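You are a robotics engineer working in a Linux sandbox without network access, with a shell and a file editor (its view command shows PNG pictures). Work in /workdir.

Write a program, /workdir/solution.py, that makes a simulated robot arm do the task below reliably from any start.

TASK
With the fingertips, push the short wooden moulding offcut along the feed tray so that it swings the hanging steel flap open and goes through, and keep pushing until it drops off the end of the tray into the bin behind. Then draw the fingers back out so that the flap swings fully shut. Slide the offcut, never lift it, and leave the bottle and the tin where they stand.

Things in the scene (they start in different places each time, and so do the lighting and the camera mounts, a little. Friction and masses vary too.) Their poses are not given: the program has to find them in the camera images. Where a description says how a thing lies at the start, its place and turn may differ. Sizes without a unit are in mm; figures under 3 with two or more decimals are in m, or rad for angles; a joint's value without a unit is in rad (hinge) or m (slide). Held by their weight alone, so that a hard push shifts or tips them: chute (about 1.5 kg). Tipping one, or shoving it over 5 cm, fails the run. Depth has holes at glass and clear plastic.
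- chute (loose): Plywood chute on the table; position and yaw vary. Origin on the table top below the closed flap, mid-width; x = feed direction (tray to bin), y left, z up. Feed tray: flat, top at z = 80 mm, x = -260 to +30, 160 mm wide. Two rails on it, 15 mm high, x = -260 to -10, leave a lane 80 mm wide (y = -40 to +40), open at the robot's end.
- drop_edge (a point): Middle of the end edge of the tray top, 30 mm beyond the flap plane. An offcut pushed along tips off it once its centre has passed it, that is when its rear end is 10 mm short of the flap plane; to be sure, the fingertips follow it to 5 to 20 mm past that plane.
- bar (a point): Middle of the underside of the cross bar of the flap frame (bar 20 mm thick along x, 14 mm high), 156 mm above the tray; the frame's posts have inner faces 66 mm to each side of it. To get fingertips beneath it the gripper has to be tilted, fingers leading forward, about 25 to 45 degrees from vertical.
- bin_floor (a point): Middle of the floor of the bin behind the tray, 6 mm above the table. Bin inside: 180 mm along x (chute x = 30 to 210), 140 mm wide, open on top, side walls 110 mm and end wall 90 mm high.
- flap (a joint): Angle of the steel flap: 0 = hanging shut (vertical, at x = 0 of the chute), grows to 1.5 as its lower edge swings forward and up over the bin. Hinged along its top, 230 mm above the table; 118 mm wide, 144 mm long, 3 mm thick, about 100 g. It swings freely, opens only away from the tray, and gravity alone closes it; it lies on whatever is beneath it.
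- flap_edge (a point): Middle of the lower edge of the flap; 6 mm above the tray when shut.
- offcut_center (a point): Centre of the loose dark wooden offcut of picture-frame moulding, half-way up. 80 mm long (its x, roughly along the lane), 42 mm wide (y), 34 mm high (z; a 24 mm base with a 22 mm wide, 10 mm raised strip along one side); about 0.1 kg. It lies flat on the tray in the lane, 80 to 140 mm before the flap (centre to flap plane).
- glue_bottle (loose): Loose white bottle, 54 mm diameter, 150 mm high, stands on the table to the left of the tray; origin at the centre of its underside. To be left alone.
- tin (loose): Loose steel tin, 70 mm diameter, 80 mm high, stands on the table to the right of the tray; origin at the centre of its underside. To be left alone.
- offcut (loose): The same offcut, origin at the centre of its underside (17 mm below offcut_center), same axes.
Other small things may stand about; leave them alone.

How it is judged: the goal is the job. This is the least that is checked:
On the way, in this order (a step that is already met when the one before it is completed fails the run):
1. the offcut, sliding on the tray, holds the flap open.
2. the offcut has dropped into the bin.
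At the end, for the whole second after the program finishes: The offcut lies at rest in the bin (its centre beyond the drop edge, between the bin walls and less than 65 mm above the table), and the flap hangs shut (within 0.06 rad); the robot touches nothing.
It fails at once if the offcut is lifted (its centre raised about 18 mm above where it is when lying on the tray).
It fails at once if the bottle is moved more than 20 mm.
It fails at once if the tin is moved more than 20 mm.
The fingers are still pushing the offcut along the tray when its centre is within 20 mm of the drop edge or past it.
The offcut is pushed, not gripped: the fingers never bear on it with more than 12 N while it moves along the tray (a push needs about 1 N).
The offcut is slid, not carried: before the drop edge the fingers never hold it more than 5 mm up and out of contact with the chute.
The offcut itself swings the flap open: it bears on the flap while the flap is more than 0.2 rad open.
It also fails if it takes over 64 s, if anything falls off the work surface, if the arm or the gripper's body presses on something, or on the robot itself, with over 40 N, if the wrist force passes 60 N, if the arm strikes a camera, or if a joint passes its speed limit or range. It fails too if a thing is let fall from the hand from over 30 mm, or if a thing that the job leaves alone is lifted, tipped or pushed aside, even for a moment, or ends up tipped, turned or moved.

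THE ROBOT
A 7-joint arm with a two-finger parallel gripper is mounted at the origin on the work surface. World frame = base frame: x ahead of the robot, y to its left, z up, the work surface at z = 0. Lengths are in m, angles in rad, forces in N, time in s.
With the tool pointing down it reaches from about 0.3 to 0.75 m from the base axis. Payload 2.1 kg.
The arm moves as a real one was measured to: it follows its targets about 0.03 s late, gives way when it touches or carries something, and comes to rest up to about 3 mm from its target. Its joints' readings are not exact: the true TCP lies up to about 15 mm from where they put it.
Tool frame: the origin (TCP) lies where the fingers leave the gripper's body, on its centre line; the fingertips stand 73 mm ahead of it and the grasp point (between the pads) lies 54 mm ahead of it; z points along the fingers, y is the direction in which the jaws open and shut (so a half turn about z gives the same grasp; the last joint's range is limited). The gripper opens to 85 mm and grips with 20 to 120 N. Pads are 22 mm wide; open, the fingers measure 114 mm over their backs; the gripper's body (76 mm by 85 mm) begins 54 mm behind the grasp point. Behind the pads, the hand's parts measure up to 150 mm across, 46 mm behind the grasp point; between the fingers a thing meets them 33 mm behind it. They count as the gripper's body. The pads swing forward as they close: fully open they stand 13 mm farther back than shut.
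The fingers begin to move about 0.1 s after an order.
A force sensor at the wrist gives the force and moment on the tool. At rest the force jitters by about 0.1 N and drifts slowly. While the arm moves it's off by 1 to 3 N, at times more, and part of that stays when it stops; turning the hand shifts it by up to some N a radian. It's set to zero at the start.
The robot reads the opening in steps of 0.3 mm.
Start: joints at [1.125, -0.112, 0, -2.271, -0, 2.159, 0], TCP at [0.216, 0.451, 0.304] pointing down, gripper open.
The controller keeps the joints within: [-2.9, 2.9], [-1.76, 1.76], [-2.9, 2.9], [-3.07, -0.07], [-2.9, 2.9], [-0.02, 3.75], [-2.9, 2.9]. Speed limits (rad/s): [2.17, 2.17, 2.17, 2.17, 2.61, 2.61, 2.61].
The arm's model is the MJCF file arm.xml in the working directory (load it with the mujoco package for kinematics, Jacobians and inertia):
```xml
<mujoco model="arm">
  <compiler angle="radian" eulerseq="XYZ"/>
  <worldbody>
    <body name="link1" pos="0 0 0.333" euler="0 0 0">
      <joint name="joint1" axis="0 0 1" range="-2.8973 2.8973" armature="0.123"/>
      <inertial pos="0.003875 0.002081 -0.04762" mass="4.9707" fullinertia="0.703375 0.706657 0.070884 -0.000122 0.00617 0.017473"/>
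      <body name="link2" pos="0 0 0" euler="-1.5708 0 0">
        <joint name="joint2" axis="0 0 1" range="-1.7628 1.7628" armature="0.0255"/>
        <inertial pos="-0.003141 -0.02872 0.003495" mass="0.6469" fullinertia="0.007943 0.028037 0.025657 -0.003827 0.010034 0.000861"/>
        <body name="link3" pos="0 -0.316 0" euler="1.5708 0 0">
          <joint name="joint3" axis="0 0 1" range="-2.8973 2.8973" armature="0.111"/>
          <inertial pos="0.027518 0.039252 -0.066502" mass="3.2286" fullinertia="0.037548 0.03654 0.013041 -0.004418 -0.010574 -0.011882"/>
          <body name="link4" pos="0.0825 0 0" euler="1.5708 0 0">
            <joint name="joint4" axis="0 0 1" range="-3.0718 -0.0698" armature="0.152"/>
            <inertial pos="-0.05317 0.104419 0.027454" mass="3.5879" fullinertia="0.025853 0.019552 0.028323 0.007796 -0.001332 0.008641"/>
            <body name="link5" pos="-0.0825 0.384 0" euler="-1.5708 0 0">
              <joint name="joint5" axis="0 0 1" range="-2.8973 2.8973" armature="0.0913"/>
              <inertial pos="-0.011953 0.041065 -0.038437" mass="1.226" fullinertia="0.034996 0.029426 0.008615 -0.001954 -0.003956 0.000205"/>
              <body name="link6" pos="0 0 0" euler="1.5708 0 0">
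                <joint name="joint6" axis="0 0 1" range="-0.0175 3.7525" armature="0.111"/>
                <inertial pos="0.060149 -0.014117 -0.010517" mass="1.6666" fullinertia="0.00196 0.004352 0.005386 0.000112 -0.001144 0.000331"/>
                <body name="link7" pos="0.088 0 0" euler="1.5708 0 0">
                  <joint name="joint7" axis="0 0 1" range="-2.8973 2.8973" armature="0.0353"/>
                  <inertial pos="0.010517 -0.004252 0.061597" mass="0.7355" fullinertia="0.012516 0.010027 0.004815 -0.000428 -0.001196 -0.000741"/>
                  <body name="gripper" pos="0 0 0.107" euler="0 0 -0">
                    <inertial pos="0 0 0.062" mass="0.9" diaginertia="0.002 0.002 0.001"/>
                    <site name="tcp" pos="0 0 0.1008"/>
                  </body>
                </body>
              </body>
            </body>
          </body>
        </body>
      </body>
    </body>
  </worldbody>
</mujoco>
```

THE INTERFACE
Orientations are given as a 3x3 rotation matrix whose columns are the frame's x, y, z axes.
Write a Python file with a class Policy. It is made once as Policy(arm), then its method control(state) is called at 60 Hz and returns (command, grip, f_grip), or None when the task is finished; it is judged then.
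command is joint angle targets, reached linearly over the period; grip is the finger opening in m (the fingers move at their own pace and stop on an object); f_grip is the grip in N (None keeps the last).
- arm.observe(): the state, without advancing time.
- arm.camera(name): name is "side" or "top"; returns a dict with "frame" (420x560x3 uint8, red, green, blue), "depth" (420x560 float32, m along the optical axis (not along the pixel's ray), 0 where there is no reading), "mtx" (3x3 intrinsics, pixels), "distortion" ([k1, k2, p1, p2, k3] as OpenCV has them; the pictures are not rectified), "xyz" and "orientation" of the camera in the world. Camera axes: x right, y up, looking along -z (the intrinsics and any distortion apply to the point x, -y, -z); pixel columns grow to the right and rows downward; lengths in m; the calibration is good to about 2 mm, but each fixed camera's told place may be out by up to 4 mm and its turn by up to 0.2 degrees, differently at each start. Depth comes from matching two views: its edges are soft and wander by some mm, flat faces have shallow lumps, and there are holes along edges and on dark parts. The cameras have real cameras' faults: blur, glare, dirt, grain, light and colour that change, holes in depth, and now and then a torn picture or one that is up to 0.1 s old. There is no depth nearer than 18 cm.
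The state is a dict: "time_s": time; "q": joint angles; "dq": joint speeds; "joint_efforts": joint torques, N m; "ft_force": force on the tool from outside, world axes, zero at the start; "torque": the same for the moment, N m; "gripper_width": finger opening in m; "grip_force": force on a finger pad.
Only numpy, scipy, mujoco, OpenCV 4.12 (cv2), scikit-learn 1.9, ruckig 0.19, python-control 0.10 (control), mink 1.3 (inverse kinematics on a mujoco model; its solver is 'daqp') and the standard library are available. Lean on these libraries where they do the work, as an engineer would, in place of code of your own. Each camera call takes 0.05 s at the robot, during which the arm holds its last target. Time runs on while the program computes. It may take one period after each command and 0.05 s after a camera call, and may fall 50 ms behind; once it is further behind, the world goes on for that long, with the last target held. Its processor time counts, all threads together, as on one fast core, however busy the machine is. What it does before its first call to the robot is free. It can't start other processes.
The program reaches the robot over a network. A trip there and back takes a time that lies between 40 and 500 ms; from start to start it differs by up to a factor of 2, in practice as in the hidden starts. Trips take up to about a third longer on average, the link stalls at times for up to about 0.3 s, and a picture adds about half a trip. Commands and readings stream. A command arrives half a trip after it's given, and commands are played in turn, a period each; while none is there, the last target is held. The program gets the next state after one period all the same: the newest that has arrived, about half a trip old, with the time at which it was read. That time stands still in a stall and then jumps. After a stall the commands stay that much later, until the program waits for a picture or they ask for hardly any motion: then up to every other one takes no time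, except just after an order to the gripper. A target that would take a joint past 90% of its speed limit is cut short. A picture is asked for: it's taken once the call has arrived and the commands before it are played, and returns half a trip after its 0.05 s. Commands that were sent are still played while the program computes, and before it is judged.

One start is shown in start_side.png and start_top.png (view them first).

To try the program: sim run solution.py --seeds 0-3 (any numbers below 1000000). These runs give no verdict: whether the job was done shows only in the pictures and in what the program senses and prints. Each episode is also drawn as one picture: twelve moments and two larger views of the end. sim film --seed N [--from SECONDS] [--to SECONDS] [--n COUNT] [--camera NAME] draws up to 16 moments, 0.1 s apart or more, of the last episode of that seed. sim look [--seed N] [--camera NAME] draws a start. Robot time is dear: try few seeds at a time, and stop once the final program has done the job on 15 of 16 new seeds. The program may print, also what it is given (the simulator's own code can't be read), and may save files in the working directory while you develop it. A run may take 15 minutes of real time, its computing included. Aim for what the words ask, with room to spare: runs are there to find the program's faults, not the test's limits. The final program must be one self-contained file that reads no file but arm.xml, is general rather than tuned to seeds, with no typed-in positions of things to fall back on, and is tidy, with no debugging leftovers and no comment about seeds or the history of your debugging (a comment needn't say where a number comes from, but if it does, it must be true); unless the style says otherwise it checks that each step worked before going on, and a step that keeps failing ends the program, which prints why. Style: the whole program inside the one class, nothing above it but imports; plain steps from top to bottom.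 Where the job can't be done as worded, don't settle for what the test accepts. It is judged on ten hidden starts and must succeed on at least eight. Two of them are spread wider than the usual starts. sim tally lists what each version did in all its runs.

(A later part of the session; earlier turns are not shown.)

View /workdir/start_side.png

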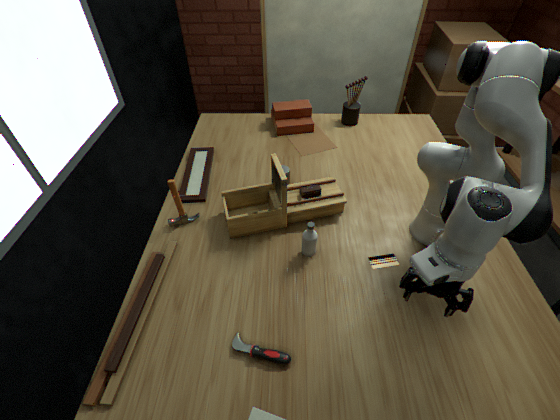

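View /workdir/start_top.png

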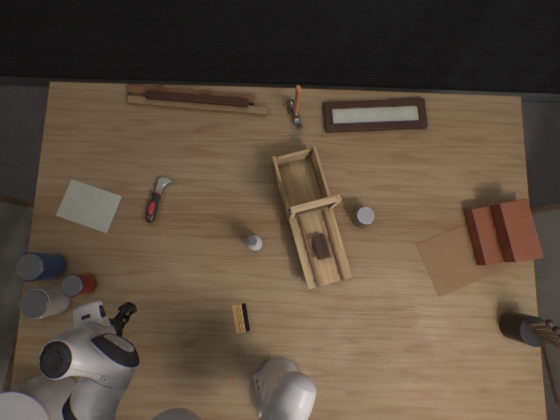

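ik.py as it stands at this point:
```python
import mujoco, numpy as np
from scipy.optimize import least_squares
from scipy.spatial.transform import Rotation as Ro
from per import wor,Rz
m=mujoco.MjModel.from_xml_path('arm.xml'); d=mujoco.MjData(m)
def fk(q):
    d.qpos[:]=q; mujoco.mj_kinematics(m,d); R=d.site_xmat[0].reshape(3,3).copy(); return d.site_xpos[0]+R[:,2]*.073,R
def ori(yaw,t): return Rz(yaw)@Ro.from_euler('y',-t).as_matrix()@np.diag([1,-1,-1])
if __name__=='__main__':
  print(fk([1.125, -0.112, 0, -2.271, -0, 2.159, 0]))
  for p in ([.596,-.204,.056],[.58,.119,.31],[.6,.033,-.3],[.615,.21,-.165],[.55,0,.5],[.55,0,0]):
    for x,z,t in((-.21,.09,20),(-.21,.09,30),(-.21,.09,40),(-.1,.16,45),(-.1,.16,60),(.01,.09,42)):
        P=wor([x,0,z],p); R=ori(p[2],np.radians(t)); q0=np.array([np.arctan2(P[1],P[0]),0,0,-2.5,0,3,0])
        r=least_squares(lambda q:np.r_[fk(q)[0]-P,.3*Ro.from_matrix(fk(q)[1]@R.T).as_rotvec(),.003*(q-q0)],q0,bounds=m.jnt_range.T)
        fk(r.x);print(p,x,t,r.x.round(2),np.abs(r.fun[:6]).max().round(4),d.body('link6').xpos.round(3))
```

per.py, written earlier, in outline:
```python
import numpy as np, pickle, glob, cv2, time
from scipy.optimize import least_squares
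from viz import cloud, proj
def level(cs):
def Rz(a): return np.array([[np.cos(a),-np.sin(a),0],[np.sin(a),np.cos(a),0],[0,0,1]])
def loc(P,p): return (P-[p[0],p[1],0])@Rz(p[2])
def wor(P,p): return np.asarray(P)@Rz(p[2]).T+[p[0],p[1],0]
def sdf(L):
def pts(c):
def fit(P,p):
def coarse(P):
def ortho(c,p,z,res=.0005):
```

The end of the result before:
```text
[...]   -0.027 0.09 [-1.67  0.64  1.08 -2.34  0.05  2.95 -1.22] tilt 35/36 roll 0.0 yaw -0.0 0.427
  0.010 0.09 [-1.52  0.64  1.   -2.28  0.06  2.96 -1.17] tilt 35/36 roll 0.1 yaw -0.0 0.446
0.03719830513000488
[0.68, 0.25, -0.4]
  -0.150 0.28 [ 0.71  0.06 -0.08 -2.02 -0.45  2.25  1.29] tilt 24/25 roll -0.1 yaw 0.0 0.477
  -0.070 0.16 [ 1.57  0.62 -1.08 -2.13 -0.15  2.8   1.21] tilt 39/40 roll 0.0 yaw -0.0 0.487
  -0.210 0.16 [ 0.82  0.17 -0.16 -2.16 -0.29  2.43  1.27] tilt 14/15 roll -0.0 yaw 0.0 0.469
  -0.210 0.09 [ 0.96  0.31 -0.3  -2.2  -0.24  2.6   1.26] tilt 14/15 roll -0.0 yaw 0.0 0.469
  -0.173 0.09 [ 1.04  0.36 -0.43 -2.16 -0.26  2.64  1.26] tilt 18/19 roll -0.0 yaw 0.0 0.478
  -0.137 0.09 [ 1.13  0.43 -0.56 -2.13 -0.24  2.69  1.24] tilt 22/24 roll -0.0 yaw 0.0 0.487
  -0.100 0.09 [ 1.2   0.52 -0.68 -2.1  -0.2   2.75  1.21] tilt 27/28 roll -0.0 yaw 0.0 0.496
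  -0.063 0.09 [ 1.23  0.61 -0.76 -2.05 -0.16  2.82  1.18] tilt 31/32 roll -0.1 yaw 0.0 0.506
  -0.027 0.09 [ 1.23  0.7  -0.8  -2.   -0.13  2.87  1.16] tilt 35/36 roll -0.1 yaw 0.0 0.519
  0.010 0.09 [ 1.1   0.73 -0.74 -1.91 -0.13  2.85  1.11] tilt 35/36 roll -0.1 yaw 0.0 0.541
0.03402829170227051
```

```bash
cd /workdir; cat > ik3.py <<'E'
from ik import *
import time
from scipy.linalg import block_diag
from scipy.optimize import approx_fprime
lo,hi=m.jnt_range.T
def plan(p,pts,tilts,seed):
    C=Rz(p[2]); n=len(pts)
    def res(q,pt,tilt):
        P,R=fk(q); L=(P-[p[0],p[1],0])@C; R=C.T@R
        w=np.interp(pt[0],[-.12,-.03],[8,40])
        return np.r_[500*(L-pt), 60*R[0,1], 25*R[2,1], w*(np.arctan2(R[0,2],-R[2,2])-tilt), 1.5*q[2],1.5*q[4], 40*np.maximum(0,np.maximum(lo+.2-q,q-hi+.2))]
    D=np.kron(np.diff(np.eye(n),axis=0),np.diag([15,3,15,3,15,5,10]))
    f=lambda x:np.concatenate([res(*a) for a in zip(x.reshape(n,7),pts,tilts)]+[D@x])
    J=lambda x:np.vstack([block_diag(*[approx_fprime(q,res,1e-6,a,b) for q,a,b in zip(x.reshape(n,7),pts,tilts)]),D])
    r=least_squares(f,np.tile(seed,n),J,method='lm',ftol=1e-5); print(r.nfev,r.cost)
    return r.x.reshape(n,7)
for p in ([.596,-.204,.056],[.58,.119,.31],[.6,.033,-.3],[.615,.21,-.165],[.55,0,.5],[.55,0,0.03],[.57,-.25,.4],[.68,.25,-.4]):
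    a=np.arctan2(p[1],p[0]);q=np.array([a,0,0,-2.5,0,2.8,a-p[2]]);print(p);t0=time.time()
    W=[(-.21,.16,15)]+[(x,.09,np.interp(x,[-.21,-.02],[15,35])) for x in np.linspace(-.21,.02,7)]
    Q=plan(p,[np.array([x,0,z]) for x,z,t in W],[np.radians(w[2]) for w in W],q)
    for q,(x,z,t) in zip(Q,W):
        R=Rz(p[2]).T@fk(q)[1]
        print('  %.3f %.2f'%(x,z),q.round(2),'tilt %.0f/%.0f roll %.1f yaw %.1f'%(np.degrees(np.arctan2(R[0,2],-R[2,2])),t,np.degrees(R[2,1]),np.degrees(R[0,1])), np.hypot(*d.body('link6').xpos[:2]).round(3))
    print(time.time()-t0)
E
OMP_NUM_THREADS=1 python ik3.py
```

```text
[0.596, -0.204, 0.056]
10 13.729896397690087
  -0.210 0.16 [-1.17 -0.33  0.66 -2.68  0.54  2.53 -1.  ] tilt 12/15 roll 0.6 yaw 0.0 0.315
  -0.210 0.09 [-1.18 -0.09  0.69 -2.72  0.52  2.79 -1.02] tilt 12/15 roll -0.3 yaw -0.0 0.315
  -0.172 0.09 [-1.17 -0.    0.72 -2.66  0.52  2.87 -1.  ] tilt 16/19 roll 0.0 yaw 0.0 0.333
  -0.133 0.09 [-1.18  0.09  0.75 -2.6   0.52  2.95 -0.99] tilt 20/23 roll 0.2 yaw 0.0 0.351
  -0.095 0.09 [-1.18  0.19  0.79 -2.55  0.52  3.05 -0.99] tilt 24/27 roll 0.6 yaw -0.0 0.368
  -0.057 0.09 [-1.18  0.31  0.83 -2.49  0.51  3.18 -1.  ] tilt 29/31 roll 1.4 yaw -0.1 0.384
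  -0.018 0.09 [-1.16  0.43  0.84 -2.42  0.49  3.27 -1.02] tilt 33/35 roll 1.4 yaw -0.2 0.404
  0.020 0.09 [-1.12  0.52  0.82 -2.32  0.48  3.25 -1.02] tilt 36/35 roll -1.1 yaw 0.1 0.434
0.03419208526611328
[0.58, 0.119, 0.31]
14 8.253466683384223
  -0.210 0.16 [-0.02 -0.47  0.19 -2.88  0.19  2.58 -0.31] tilt 10/15 roll 0.6 yaw -0.0 0.25
  -0.210 0.09 [-0.03 -0.23  0.2  -2.88  0.18  2.77 -0.31] tilt 7/15 roll -0.1 yaw -0.0 0.263
  -0.172 0.09 [-0.03 -0.14  0.22 -2.85  0.17  2.93 -0.28] tilt 13/19 roll 1.3 yaw -0.1 0.274
  -0.133 0.09 [-0.04 -0.05  0.24 -2.8   0.15  3.07 -0.26] tilt 18/23 roll 2.1 yaw -0.1 0.289
  -0.095 0.09 [-0.06  0.05  0.26 -2.76  0.12  3.25 -0.24] tilt 25/27 roll 2.8 yaw -0.2 0.3
  -0.057 0.09 [-0.08  0.16  0.28 -2.7   0.09  3.39 -0.22] tilt 31/31 roll 2.6 yaw -0.3 0.317
  -0.018 0.09 [-0.09  0.26  0.29 -2.61  0.07  3.47 -0.22] tilt 35/35 roll 2.0 yaw -0.2 0.342
  0.020 0.09 [-0.09  0.33  0.29 -2.49  0.06  3.42 -0.22] tilt 35/35 roll 0.8 yaw -0.1 0.379
0.046303749084472656
[0.6, 0.033, -0.3]
17 19.28145402904223
  -0.210 0.16 [ 0.95 -0.47 -0.74 -2.76 -0.66  2.46  1.05] tilt 11/15 roll -0.7 yaw 0.0 0.289
  -0.210 0.09 [ 0.95 -0.2  -0.77 -2.79 -0.64  2.75  1.06] tilt 11/15 roll 0.4 yaw 0.0 0.29
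  -0.172 0.09 [ 0.95 -0.1  -0.81 -2.74 -0.65  2.84  1.04] tilt 14/19 roll 0.0 yaw -0.0 0.309
  -0.133 0.09 [ 0.96 -0.   -0.85 -2.68 -0.64  2.93  1.03] tilt 18/23 roll -0.2 yaw -0.0 0.327
  -0.095 0.09 [ 0.97  0.12 -0.89 -2.63 -0.64  3.05  1.03] tilt 23/27 roll -0.8 yaw 0.0 0.344
  -0.057 0.09 [ 0.99  0.25 -0.93 -2.58 -0.62  3.21  1.05] tilt 28/31 roll -1.8 yaw 0.1 0.359
  -0.018 0.09 [ 0.98  0.39 -0.95 -2.51 -0.59  3.33  1.07] tilt 33/35 roll -1.7 yaw 0.2 0.379
  0.020 0.09 [ 0.94  0.49 -0.93 -2.41 -0.58  3.32  1.09] tilt 36/35 roll 1.0 yaw -0.1 0.408
0.05295395851135254
[0.615, 0.21, -0.165]
12 11.749874668423073
  -0.210 0.16 [ 1.21 -0.2  -0.64 -2.58 -0.49  2.54  1.13] tilt 13/15 roll -0.5 yaw -0.0 0.346
  -0.210 0.09 [ 1.22  0.01 -0.66 -2.62 -0.47  2.78  1.16] tilt 14/15 roll 0.3 yaw 0.1 0.345
  -0.172 0.09 [ 1.2   0.09 -0.69 -2.57 -0.48  2.84  1.14] tilt 18/19 roll 0.0 yaw -0.0 0.362
  -0.133 0.09 [ 1.2   0.17 -0.72 -2.51 -0.49  2.91  1.13] tilt 21/23 roll -0.0 yaw -0.0 0.379
  -0.095 0.09 [ 1.19  0.26 -0.76 -2.46 -0.5   2.99  1.13] tilt 25/27 roll -0.2 yaw 0.0 0.396
  -0.057 0.09 [ 1.19  0.37 -0.8  -2.4  -0.5   3.08  1.14] tilt 29/31 roll -0.6 yaw 0.1 0.413
  -0.018 0.09 [ 1.16  0.47 -0.82 -2.33 -0.49  3.15  1.15] tilt 33/35 roll -0.8 yaw 0.1 0.432
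  0.020 0.09 [ 1.11  0.56 -0.8  -2.23 -0.47  3.15  1.14] tilt 36/35 roll 0.8 yaw -0.1 0.459
0.03793621063232422
[0.55, 0, 0.5]
25 27.935892485864848
  -0.210 0.16 [-0.91 -0.58  0.59 -2.89  0.96  2.41 -1.6 ] tilt 21/15 roll 0.4 yaw 0.1 0.246
  -0.210 0.09 [-0.87 -0.28  0.62 -2.88  1.    2.68 -1.65] tilt 18/15 roll -0.7 yaw -0.0 0.263
  -0.172 0.09 [-0.82 -0.2   0.65 -2.82  1.07  2.75 -1.66] tilt 20/19 roll -0.2 yaw 0.0 0.283
  -0.133 0.09 [-0.79 -0.11  0.67 -2.75  1.14  2.81 -1.69] tilt 23/23 roll -0.2 yaw 0.0 0.305
  -0.095 0.09 [-0.76 -0.02  0.69 -2.67  1.22  2.86 -1.73] tilt 26/27 roll -0.4 yaw 0.1 0.329
  -0.057 0.09 [-0.75  0.07  0.71 -2.59  1.3   2.9  -1.79] tilt 29/31 roll -1.3 yaw 0.1 0.356
  -0.018 0.09 [-0.73  0.17  0.73 -2.5   1.36  2.93 -1.84] tilt 33/35 roll -2.6 yaw 0.2 0.384
  0.020 0.09 [-0.7   0.27  0.75 -2.41  1.37  3.02 -1.85] tilt 34/35 roll -1.7 yaw 0.2 0.411
0.05610942840576172
[0.55, 0, 0.03]
7 11.66397557838829
  -0.210 0.16 [ 0.   -0.54 -0.02 -2.88 -0.01  2.39 -0.04] tilt 2/15 roll -0.0 yaw -0.0 0.241
  -0.210 0.09 [ 0.   -0.28 -0.02 -2.88 -0.01  2.58 -0.04] tilt -1/15 roll -0.0 yaw -0.0 0.259
  -0.172 0.09 [ 0.   -0.23 -0.02 -2.88 -0.01  2.76 -0.03] tilt 6/19 roll 0.3 yaw -0.0 0.261
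  -0.133 0.09 [ 0.   -0.16 -0.02 -2.88 -0.02  2.97 -0.03] tilt 14/23 roll 0.7 yaw -0.0 0.263
  -0.095 0.09 [-0.   -0.05 -0.01 -2.88 -0.03  3.25 -0.02] tilt 24/27 roll 0.9 yaw -0.1 0.261
  -0.057 0.09 [-0.01  0.08 -0.01 -2.84 -0.04  3.45 -0.01] tilt 31/31 roll 0.8 yaw -0.1 0.274
  -0.018 0.09 [-0.01  0.18 -0.   -2.75 -0.05  3.54  0.  ] tilt 35/35 roll 0.6 yaw -0.1 0.299
  0.020 0.09 [-0.01  0.25 -0.   -2.63 -0.05  3.49  0.01] tilt 35/35 roll 0.5 yaw -0.1 0.337
0.022388935089111328
[0.57, -0.25, 0.4]
16 11.907940507350213
  -0.210 0.16 [-1.4  -0.07  0.59 -2.45  0.5   2.44 -1.59] tilt 17/15 roll 0.5 yaw 0.0 0.387
  -0.210 0.09 [-1.4   0.12  0.59 -2.48  0.49  2.64 -1.64] tilt 18/15 roll -0.1 yaw -0.1 0.389
  -0.172 0.09 [-1.38  0.16  0.63 -2.45  0.52  2.67 -1.62] tilt 21/19 roll 0.0 yaw 0.0 0.398
  -0.133 0.09 [-1.36  0.22  0.68 -2.41  0.56  2.71 -1.61] tilt 23/23 roll -0.0 yaw 0.0 0.409
  -0.095 0.09 [-1.35  0.28  0.72 -2.37  0.6   2.75 -1.61] tilt 27/27 roll -0.1 yaw 0.0 0.421
  -0.057 0.09 [-1.34  0.35  0.77 -2.32  0.64  2.79 -1.61] tilt 30/31 roll -0.6 yaw 0.0 0.435
  -0.018 0.09 [-1.32  0.44  0.8  -2.27  0.66  2.83 -1.62] tilt 34/35 roll -1.1 yaw 0.1 0.45
  0.020 0.09 [-1.27  0.5   0.82 -2.22  0.65  2.9  -1.59] tilt 36/35 roll -0.0 yaw 0.1 0.463
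0.0492100715637207
[0.68, 0.25, -0.4]
11 6.862589392693419
  -0.210 0.16 [ 1.11  0.17 -0.44 -2.19 -0.29  2.47  1.3 ] tilt 17/15 roll -0.5 yaw -0.0 0.462
  -0.210 0.09 [ 1.11  0.32 -0.45 -2.22 -0.28  2.63  1.33] tilt 17/15 roll 0.3 yaw 0.1 0.464
  -0.172 0.09 [ 1.09  0.37 -0.48 -2.18 -0.3   2.66  1.31] tilt 20/19 roll 0.0 yaw -0.0 0.475
  -0.133 0.09 [ 1.08  0.42 -0.52 -2.13 -0.33  2.7   1.3 ] tilt 23/23 roll -0.0 yaw -0.0 0.487
  -0.095 0.09 [ 1.07  0.48 -0.56 -2.08 -0.35  2.74  1.3 ] tilt 27/27 roll -0.0 yaw -0.0 0.501
  -0.057 0.09 [ 1.06  0.55 -0.6  -2.02 -0.38  2.78  1.31] tilt 30/31 roll 0.0 yaw 0.0 0.515
  -0.018 0.09 [ 1.04  0.63 -0.63 -1.96 -0.39  2.82  1.31] tilt 34/35 roll 0.1 yaw 0.1 0.53
  0.020 0.09 [ 0.98  0.7  -0.63 -1.87 -0.37  2.84  1.28] tilt 36/35 roll 0.1 yaw -0.1 0.549
0.03524446487426758
```

```bash
cd /workdir; cat > explore.py <<'E'
import pickle
import cv2
import mujoco
import numpy as np
from scipy.interpolate import CubicSpline
from scipy.linalg import block_diag
from scipy.optimize import approx_fprime, least_squares
from scipy.spatial.transform import Rotation


class Policy:
    DT = 1 / 60
    TRAY = 0.080
    CHUTE = np.array([
        [-260, 30, -80, 80, 68, 80], [-250, 30, -65, 65, 0, 68],
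        [-260, -10, 40, 50, 80, 95], [-260, -10, -50, -40, 80, 95],
        [-10, 10, 66, 84, 0, 250], [-10, 10, -84, -66, 0, 250],
        [-10, 10, -84, 84, 236, 250], [-1.5, 1.5, -59, 59, 86, 230],
        [10, 220, 70, 80, 0, 110], [10, 220, -80, -70, 0, 110],
        [210, 220, -70, 70, 0, 90]]) / 1000

    def __init__(self, arm):
        self.arm = arm
        self.model = mujoco.MjModel.from_xml_path("arm.xml")
        self.data = mujoco.MjData(self.model)
        self.grip = 0.085
        self.offset = np.zeros(3)
        self.steps = self.job()
        self.log=[]; self.shots=[]

    def control(self, state):
        self.state = state
        q = next(self.steps, None)
        if q is None:
            pickle.dump((self.chute,self.raw,self.shots,self.log),open('data/e%04d.pkl'%(self.chute[1]*1000+500),'wb'))
            return None
        self.target = q
        self.log.append((state,q))
        return q, self.grip, 20

    def shot(self):
        yield from self.hold(.6)
        self.shots.append((self.state,{n:[self.arm.camera(n) for _ in range(3)] for n in ('top','side')}))

    def job(self):
        self.target = self.state["q"].copy()
        self.raw={n:[self.arm.camera(n) for _ in range(3)] for n in ('top','side')}
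        top=self.merge(self.raw['top'])
        self.chute=self.fit_chute(top)
        print(self.chute)
        a=np.arctan2(self.chute[1],self.chute[0])
        pts=np.array([[-.13,0,.30],[-.07,0,.17],[-.215,0,.15]]+[[x,0,.11] for x in np.linspace(-.215,.02,7)])
        Q=self.plan(pts,np.tile([a,0,0,-2.5,0,2.8,a-self.chute[2]],(len(pts),1)))
        print(Q.round(2))
        yield from self.move([self.target,Q[0]],3)
        yield from self.move(Q[:2],1.5)
        yield from self.shot()
        self.grip=.014
        yield from self.hold(1)
        yield from self.shot()
        yield from self.move(Q[1:3],2)
        yield from self.move(Q[2:4],1)
        yield from self.shot()
        D=self.plan(np.array([pts[3],pts[3]-[0,0,.045]]),np.array([Q[3],Q[3]]),True)
        f0=self.state['ft_force'][2]
        for s in np.linspace(0,1,60*7):
            yield D[0]+s*(D[1]-D[0])
            if self.state['ft_force'][2]-f0>5: break
        yield from self.shot()
        yield from self.move([self.target,Q[3]],1)

    def hold(self, t):
        for _ in range(round(t/self.DT)):
            yield self.target

    def move(self, Q, t):
        for s in np.linspace(0,1,round(t/self.DT)):
            yield Q[0]+(Q[1]-Q[0])*s**3*(10-15*s+6*s*s)

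    def turn(self, yaw):
        c,s=np.cos(yaw),np.sin(yaw)
        return np.array([[c,-s,0],[s,c,0],[0,0,1]])

    def hand(self, q):
        self.data.qpos[:] = q
        mujoco.mj_kinematics(self.model, self.data)
        turn = self.turn(self.chute[2])
        axes = turn.T @ self.data.site_xmat[0].reshape(3, 3)
        tcp = (self.data.site_xpos[0] - [*self.chute[:2], 0]) @ turn
        return tcp + 0.073 * axes[:, 2] + self.offset, axes

    def plan(self, pts, seed, anchor=False):
        lo,hi=self.model.jnt_range.T; n=len(pts)
        def res(q,pt):
            L,R=self.hand(q)
            w=np.interp(pt[0],[-.12,-.03],[8,40]); tilt=np.radians(np.interp(pt[0],[-.21,-.02],[18,35]))
            return np.r_[500*(L-pt), 60*R[0,1], 25*R[2,1], w*(np.arctan2(R[0,2],-R[2,2])-tilt), 1.5*q[2],1.5*q[4], 40*np.maximum(0,np.maximum(lo+.2-q,q-hi+.2))]
        D=np.kron(np.diff(np.eye(n),axis=0),np.diag([15,3,15,3,15,5,10]))
        A=np.eye(7,7*n)*(1000 if anchor else 0)
        f=lambda x:np.concatenate([res(*a) for a in zip(x.reshape(n,7),pts)]+[D@x,A@(x-seed.ravel())])
        J=lambda x:np.vstack([block_diag(*[approx_fprime(q,res,1e-6,a) for q,a in zip(x.reshape(n,7),pts)]),D,A])
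        return least_squares(f,seed.ravel(),J,method='lm',ftol=1e-5).x.reshape(n,7)

    def merge(self, cs):
        c=dict(cs[0])
        d=np.ma.median(np.ma.masked_equal([x['depth'] for x in cs],0),0).filled(0)
        v,u=np.mgrid[:420,:560]
        n=cv2.undistortPoints(np.stack([u,v],-1).reshape(-1,1,2).astype(float),c['mtx'],c['distortion']).reshape(420,560,2)
        ray=np.stack([n[...,0],-n[...,1],-np.ones_like(d)],-1)@c['orientation'].T
        P=c['xyz']+ray*d[...,None]
        m=(d>0)&(abs(P[...,2])<.04)&(P[...,0]>.2)&(P[...,0]<.9)&(abs(P[...,1])<.45)
        A=np.stack([u/560,v/420,np.ones_like(d)],-1)
        e=(-ray[...,2]/c['xyz'][2])[m]-1/d[m]; a=A[m]; k=abs(e-np.median(e))<.008
        for i in range(3):
            w=np.linalg.lstsq(a[k],e[k],rcond=None)[0]; k=abs(e-a@w)<.005
        d2=d/(1+d*(A@w)); c['P']=(c['xyz']+ray*d2[...,None])[d>0]
        return c

    def fit_chute(self,c):
        P=c['P']; P=P[(P[:,2]>.03)&(P[:,2]<.27)&(P[:,0]>.18)&(P[:,0]<1.05)&(abs(P[:,1])<.4)]
        def sdf(p,P):
            L=(P-[p[0],p[1],0])@self.turn(p[2])
            q=np.maximum(self.CHUTE[:,0::2]-L[:,None],L[:,None]-self.CHUTE[:,1::2])
            return (np.linalg.norm(np.maximum(q,0),axis=2)+np.minimum(q.max(2),0)).min(1)
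        b=np.median(P[(P[:,2]>.2)&(P[:,0]>.4)],0)
        p=max(([b[0],b[1],a] for a in np.arange(-1.2,1.2,.05)),key=lambda p:(abs(sdf(p,P[::10]))<.01).sum())
        for i in range(2):
            p=least_squares(sdf,p,args=(P[abs(sdf(p,P))<.025],),loss='soft_l1',f_scale=.003).x
        return p
E
time sim run explore.py --seeds 6-8; ls pics data
```

```text
seed 6: ran (31.97 s, 1.38 s of it while the program computed)
  peaks (forces smoothed over 0.04 s; joint_speed as a share of its limit): {'wrist_N': 13.27, 'joint_speed': 0.37}
  printed:
    [ 0.55878935 -0.13556438 -0.0916637 ]
    [[-0.16 -0.72 -0.17 -2.84 -0.01  2.67 -0.22]
     [-0.14 -0.19 -0.13 -2.75 -0.01  3.04 -0.19]
     [-0.21 -0.48 -0.16 -2.89 -0.05  2.53 -0.22]
     [-0.2  -0.33 -0.15 -2.88 -0.06  2.62 -0.21]
     [-0.19 -0.26 -0.13 -2.88 -0.06  2.81 -0.18]
     [-0.2  -0.17 -0.11 -2.87 -0.08  3.03 -0.14]
     [-0.22 -0.06 -0.08 -2.85 -0.13  3.25 -0.09]
     [-0.25  0.06 -0.05 -2.77 -0.17  3.39 -0.05]
     [-0.28  0.16 -0.02 -2.68 -0.2   3.46 -0.01]
     [-0.29  0.23 -0.   -2.56 -0.21  3.41  0.01]]
seed 7: ran (27.56 s, 0.68 s of it while the program computed)
  peaks (forces smoothed over 0.04 s; joint_speed as a share of its limit): {'wrist_N': 12.79, 'joint_speed': 0.31}
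  printed:
    [ 0.5734563   0.17491826 -0.16800595]
    [[ 0.86 -0.53 -0.31 -2.63 -0.86  2.43  1.31]
     [ 0.79 -0.08 -0.39 -2.52 -0.89  2.72  1.33]
     [ 0.87 -0.37 -0.33 -2.84 -0.86  2.68  1.46]
     [ 0.86 -0.22 -0.34 -2.82 -0.89  2.76  1.5 ]
     [ 0.84 -0.14 -0.37 -2.74 -0.94  2.8   1.5 ]
     [ 0.81 -0.06 -0.4  -2.66 -1.01  2.84  1.51]
     [ 0.8   0.03 -0.43 -2.58 -1.07  2.89  1.54]
     [ 0.78  0.11 -0.46 -2.49 -1.14  2.92  1.58]
     [ 0.77  0.2  -0.49 -2.39 -1.19  2.95  1.62]
     [ 0.75  0.29 -0.51 -2.3  -1.19  3.    1.62]]
seed 8: ran (30.35 s, 1.23 s of it while the program computed)
  peaks (forces smoothed over 0.04 s; joint_speed as a share of its limit): {'wrist_N': 15.5, 'joint_speed': 0.33}
  printed:
    [0.55474161 0.15161907 0.20980453]
    [[ 0.23 -0.73  0.07 -2.87  0.01  2.71  0.08]
     [ 0.22 -0.19  0.06 -2.76  0.01  3.05  0.07]
     [ 0.25 -0.48  0.07 -2.89  0.03  2.51  0.08]
     [ 0.25 -0.33  0.06 -2.89  0.03  2.61  0.08]
     [ 0.24 -0.27  0.06 -2.88  0.03  2.8   0.07]
     [ 0.25 -0.18  0.05 -2.88  0.04  3.03  0.05]
     [ 0.26 -0.06  0.04 -2.85  0.05  3.26  0.03]
     [ 0.27  0.05  0.02 -2.78  0.07  3.38  0.02]
     [ 0.28  0.16  0.01 -2.68  0.08  3.45  0.  ]
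     [ 0.28  0.23  0.   -2.56  0.09  3.41 -0.01]]
seed 6 drawn, picture: /workdir/pics/film_9_6.png
seed 7 drawn, picture: /workdir/pics/film_9_7.png
seed 8 drawn, picture: /workdir/pics/film_9_8.png
3 run
data:
c1799188387561.pkl
c1799188387676.pkl
c1799188387737.pkl
c1799188393237.pkl
c1799188393631.pkl
e0364.pkl
e0651.pkl
e0674.pkl

pics:
film_9_6.png
film_9_7.png
film_9_8.png

real	0m50.635s
user	0m0.037s
sys	0m0.007s
```

```bash
cd /workdir; cat > t2.py <<'E'
from per import *
from explore import Policy
rows=[]
for f in sorted(glob.glob('data/e*.pkl')):
    ch,raw,shots,log=pickle.load(open(f,'rb')); P=Policy(None); P.chute=ch
    print(f,ch,P.fit_chute(P.merge(raw['side']))-ch)
    r=[]
    for k,n in((0,'top'),(1,'top'),(0,'side'),(1,'side'),(3,'side')):
        st,cs=shots[k]; c=cs[n][0]; fr=np.median([x['frame'] for x in cs[n]],0).astype(np.uint8)
        tip,R=P.hand(st['q']); uv=proj(c,wor([tip],ch))[0]; u,v=uv.astype(int)
        im=cv2.resize(fr[v-40:v+40,u-30:u+36,::-1],None,fx=6,fy=6,interpolation=cv2.INTER_CUBIC)
        for s in(1,-1):
          for a in (1,-1):
            q=proj(c,wor([tip+R@[a*.011,s*st['gripper_width']/2,0]],ch))[0]
            cv2.circle(im,tuple(((q-[u-30,v-40]+.5)*6).astype(int)),2,(0,255,0),-1)
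        r.append(im)
    rows.append(np.hstack(r))
    t0=shots[2][0]['time_s']
    for st,q in log[::15]:
        if st['time_s']>t0-1 and f.endswith('74.pkl'): print('%.2f'%st['time_s'],(P.hand(q)[0]*1000).round(1),(P.hand(st['q'])[0]*1000).round(1),st['ft_force'].round(1),st['gripper_width'])
cv2.imwrite('v.png',np.vstack(rows))
E
python t2.py
```

View /workdir/v.png

View /workdir/pics/film_9_8.png

```text
data/e0364.pkl [ 0.55878935 -0.13556438 -0.0916637 ] [0.00187386 0.00100632 0.00205731]
data/e0651.pkl [0.55474161 0.15161907 0.20980453] [-0.00079338 -0.00333556 -0.01505274]
data/e0674.pkl [ 0.5734563   0.17491826 -0.16800595] [0.00229036 0.00902091 0.00632831]
14.85 [-214.9    0.   112. ] [-216.4   -0.5  123.3] [ 0.4 -0.7  0.3] 0.013866999999999999
15.12 [-2.15e+02 -1.00e-01  1.10e+02] [-216.6   -0.5  110.2] [-0.1 -0.8 -0.1] 0.013866999999999999
15.36 [-2.15e+02 -1.00e-01  1.10e+02] [-216.3   -0.3  109.9] [-0.3 -0.8  0.1] 0.013866999999999999
15.61 [-2.15e+02 -1.00e-01  1.10e+02] [-216.3   -0.3  109.9] [-0.4 -0.9  0.1] 0.013866999999999999
17.38 [-214.9   -0.   108.7] [-216.3   -0.3  109.9] [-0.3 -0.8 -0. ] 0.013866999999999999
17.64 [-2.149e+02  1.000e-01  1.072e+02] [-216.6   -0.5  108.7] [-0.2 -0.9  0.1] 0.013866999999999999
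17.88 [-2.149e+02  2.000e-01  1.056e+02] [-216.4   -0.3  107.2] [-0.4 -0.7  0. ] 0.013866999999999999
18.13 [-2.148e+02  2.000e-01  1.040e+02] [-216.4   -0.3  105.6] [-0.6 -0.8 -0.1] 0.013866999999999999
18.39 [-214.8    0.3  102.4] [-2.164e+02 -2.000e-01  1.040e+02] [-0.5 -0.8  0.4] 0.013866999999999999
18.63 [-214.8    0.4  100.9] [-2.163e+02 -2.000e-01  1.025e+02] [-0.4 -0.9  0.2] 0.013866999999999999
18.89 [-214.8    0.4   99.3] [-2.163e+02 -1.000e-01  1.009e+02] [-0.4 -0.8  0.4] 0.013866999999999999
19.12 [-214.8    0.5   97.7] [-216.2   -0.    99.5] [-0.1 -1.  -0.1] 0.013866999999999999
19.38 [-214.7    0.5   96.1] [-216.2   -0.    97.8] [-0.3 -0.9 -0.1] 0.013866999999999999
19.64 [-214.7    0.6   94.5] [-216.2    0.    96.2] [-0.7 -0.8  0. ] 0.013866999999999999
19.88 [-214.7    0.6   92.9] [-2.161e+02  1.000e-01  9.470e+01] [-0.2 -0.6  0.1] 0.013866999999999999
20.13 [-214.7    0.6   91.3] [-2.161e+02  1.000e-01  9.310e+01] [-0.5 -0.5  0.3] 0.013866999999999999
20.38 [-214.7    0.6   89.7] [-2.161e+02  1.000e-01  9.150e+01] [-0.3 -0.7  0. ] 0.013866999999999999
20.64 [-214.7    0.6   88.1] [-2.16e+02  1.00e-01  8.98e+01] [-0.3 -0.8  0.3] 0.013866999999999999
20.88 [-214.7    0.6   86.5] [-2.16e+02  1.00e-01  8.83e+01] [-0.4 -0.7  0.3] 0.013866999999999999
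21.12 [-214.7    0.6   84.9] [-2.16e+02  1.00e-01  8.67e+01] [-0.4 -0.7  0.2] 0.013866999999999999
21.38 [-214.7    0.6   83.3] [-2.16e+02  1.00e-01  8.51e+01] [-0.4 -0.6  0.1] 0.013866999999999999
21.64 [-214.7    0.6   81.6] [-2.16e+02  1.00e-01  8.34e+01] [-0.3 -0.7 -0.1] 0.013866999999999999
21.88 [-214.8    0.6   80. ] [-216.     0.    81.9] [-0.3 -0.8  0.2] 0.013866999999999999
22.02 [-214.8    0.6   78.4] [-216.     0.    80.9] [-0.3 -0.7  0.3] 0.013866999999999999
22.36 [-214.8    0.5   76.8] [-216.     0.    79.6] [-0.3 -0.8  0.2] 0.013866999999999999
22.64 [-214.8    0.5   75.1] [-216.    -0.    77.5] [-0.1 -0.7  0.1] 0.013866999999999999
22.88 [-214.8    0.4   73.5] [-215.9   -0.    76.5] [-1.8 -1.3  3. ] 0.013866999999999999
23.12 [-214.9    0.4   72.7] [-215.9   -0.    76.3] [-3.7 -2.5  8.1] 0.013866999999999999
23.38 [-214.9    0.4   72.7] [-215.9   -0.    76.2] [-5.4 -3.4 11.5] 0.013866999999999999
25.12 [-214.9    0.4   72.7] [-215.9   -0.    76.2] [-5.3 -3.4 11.6] 0.013866999999999999
25.38 [-214.8    0.5   77.6] [-215.9   -0.    76.2] [-5.3 -3.5 11.6] 0.013866999999999999
25.63 [-214.7    0.6   93.3] [-215.2    1.    78.2] [-0.3 -0.9 -0.7] 0.013866999999999999
25.88 [-2.149e+02  1.000e-01  1.073e+02] [-213.9    1.5   96.8] [-0.5 -0.5 -0.3] 0.013866999999999999
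```

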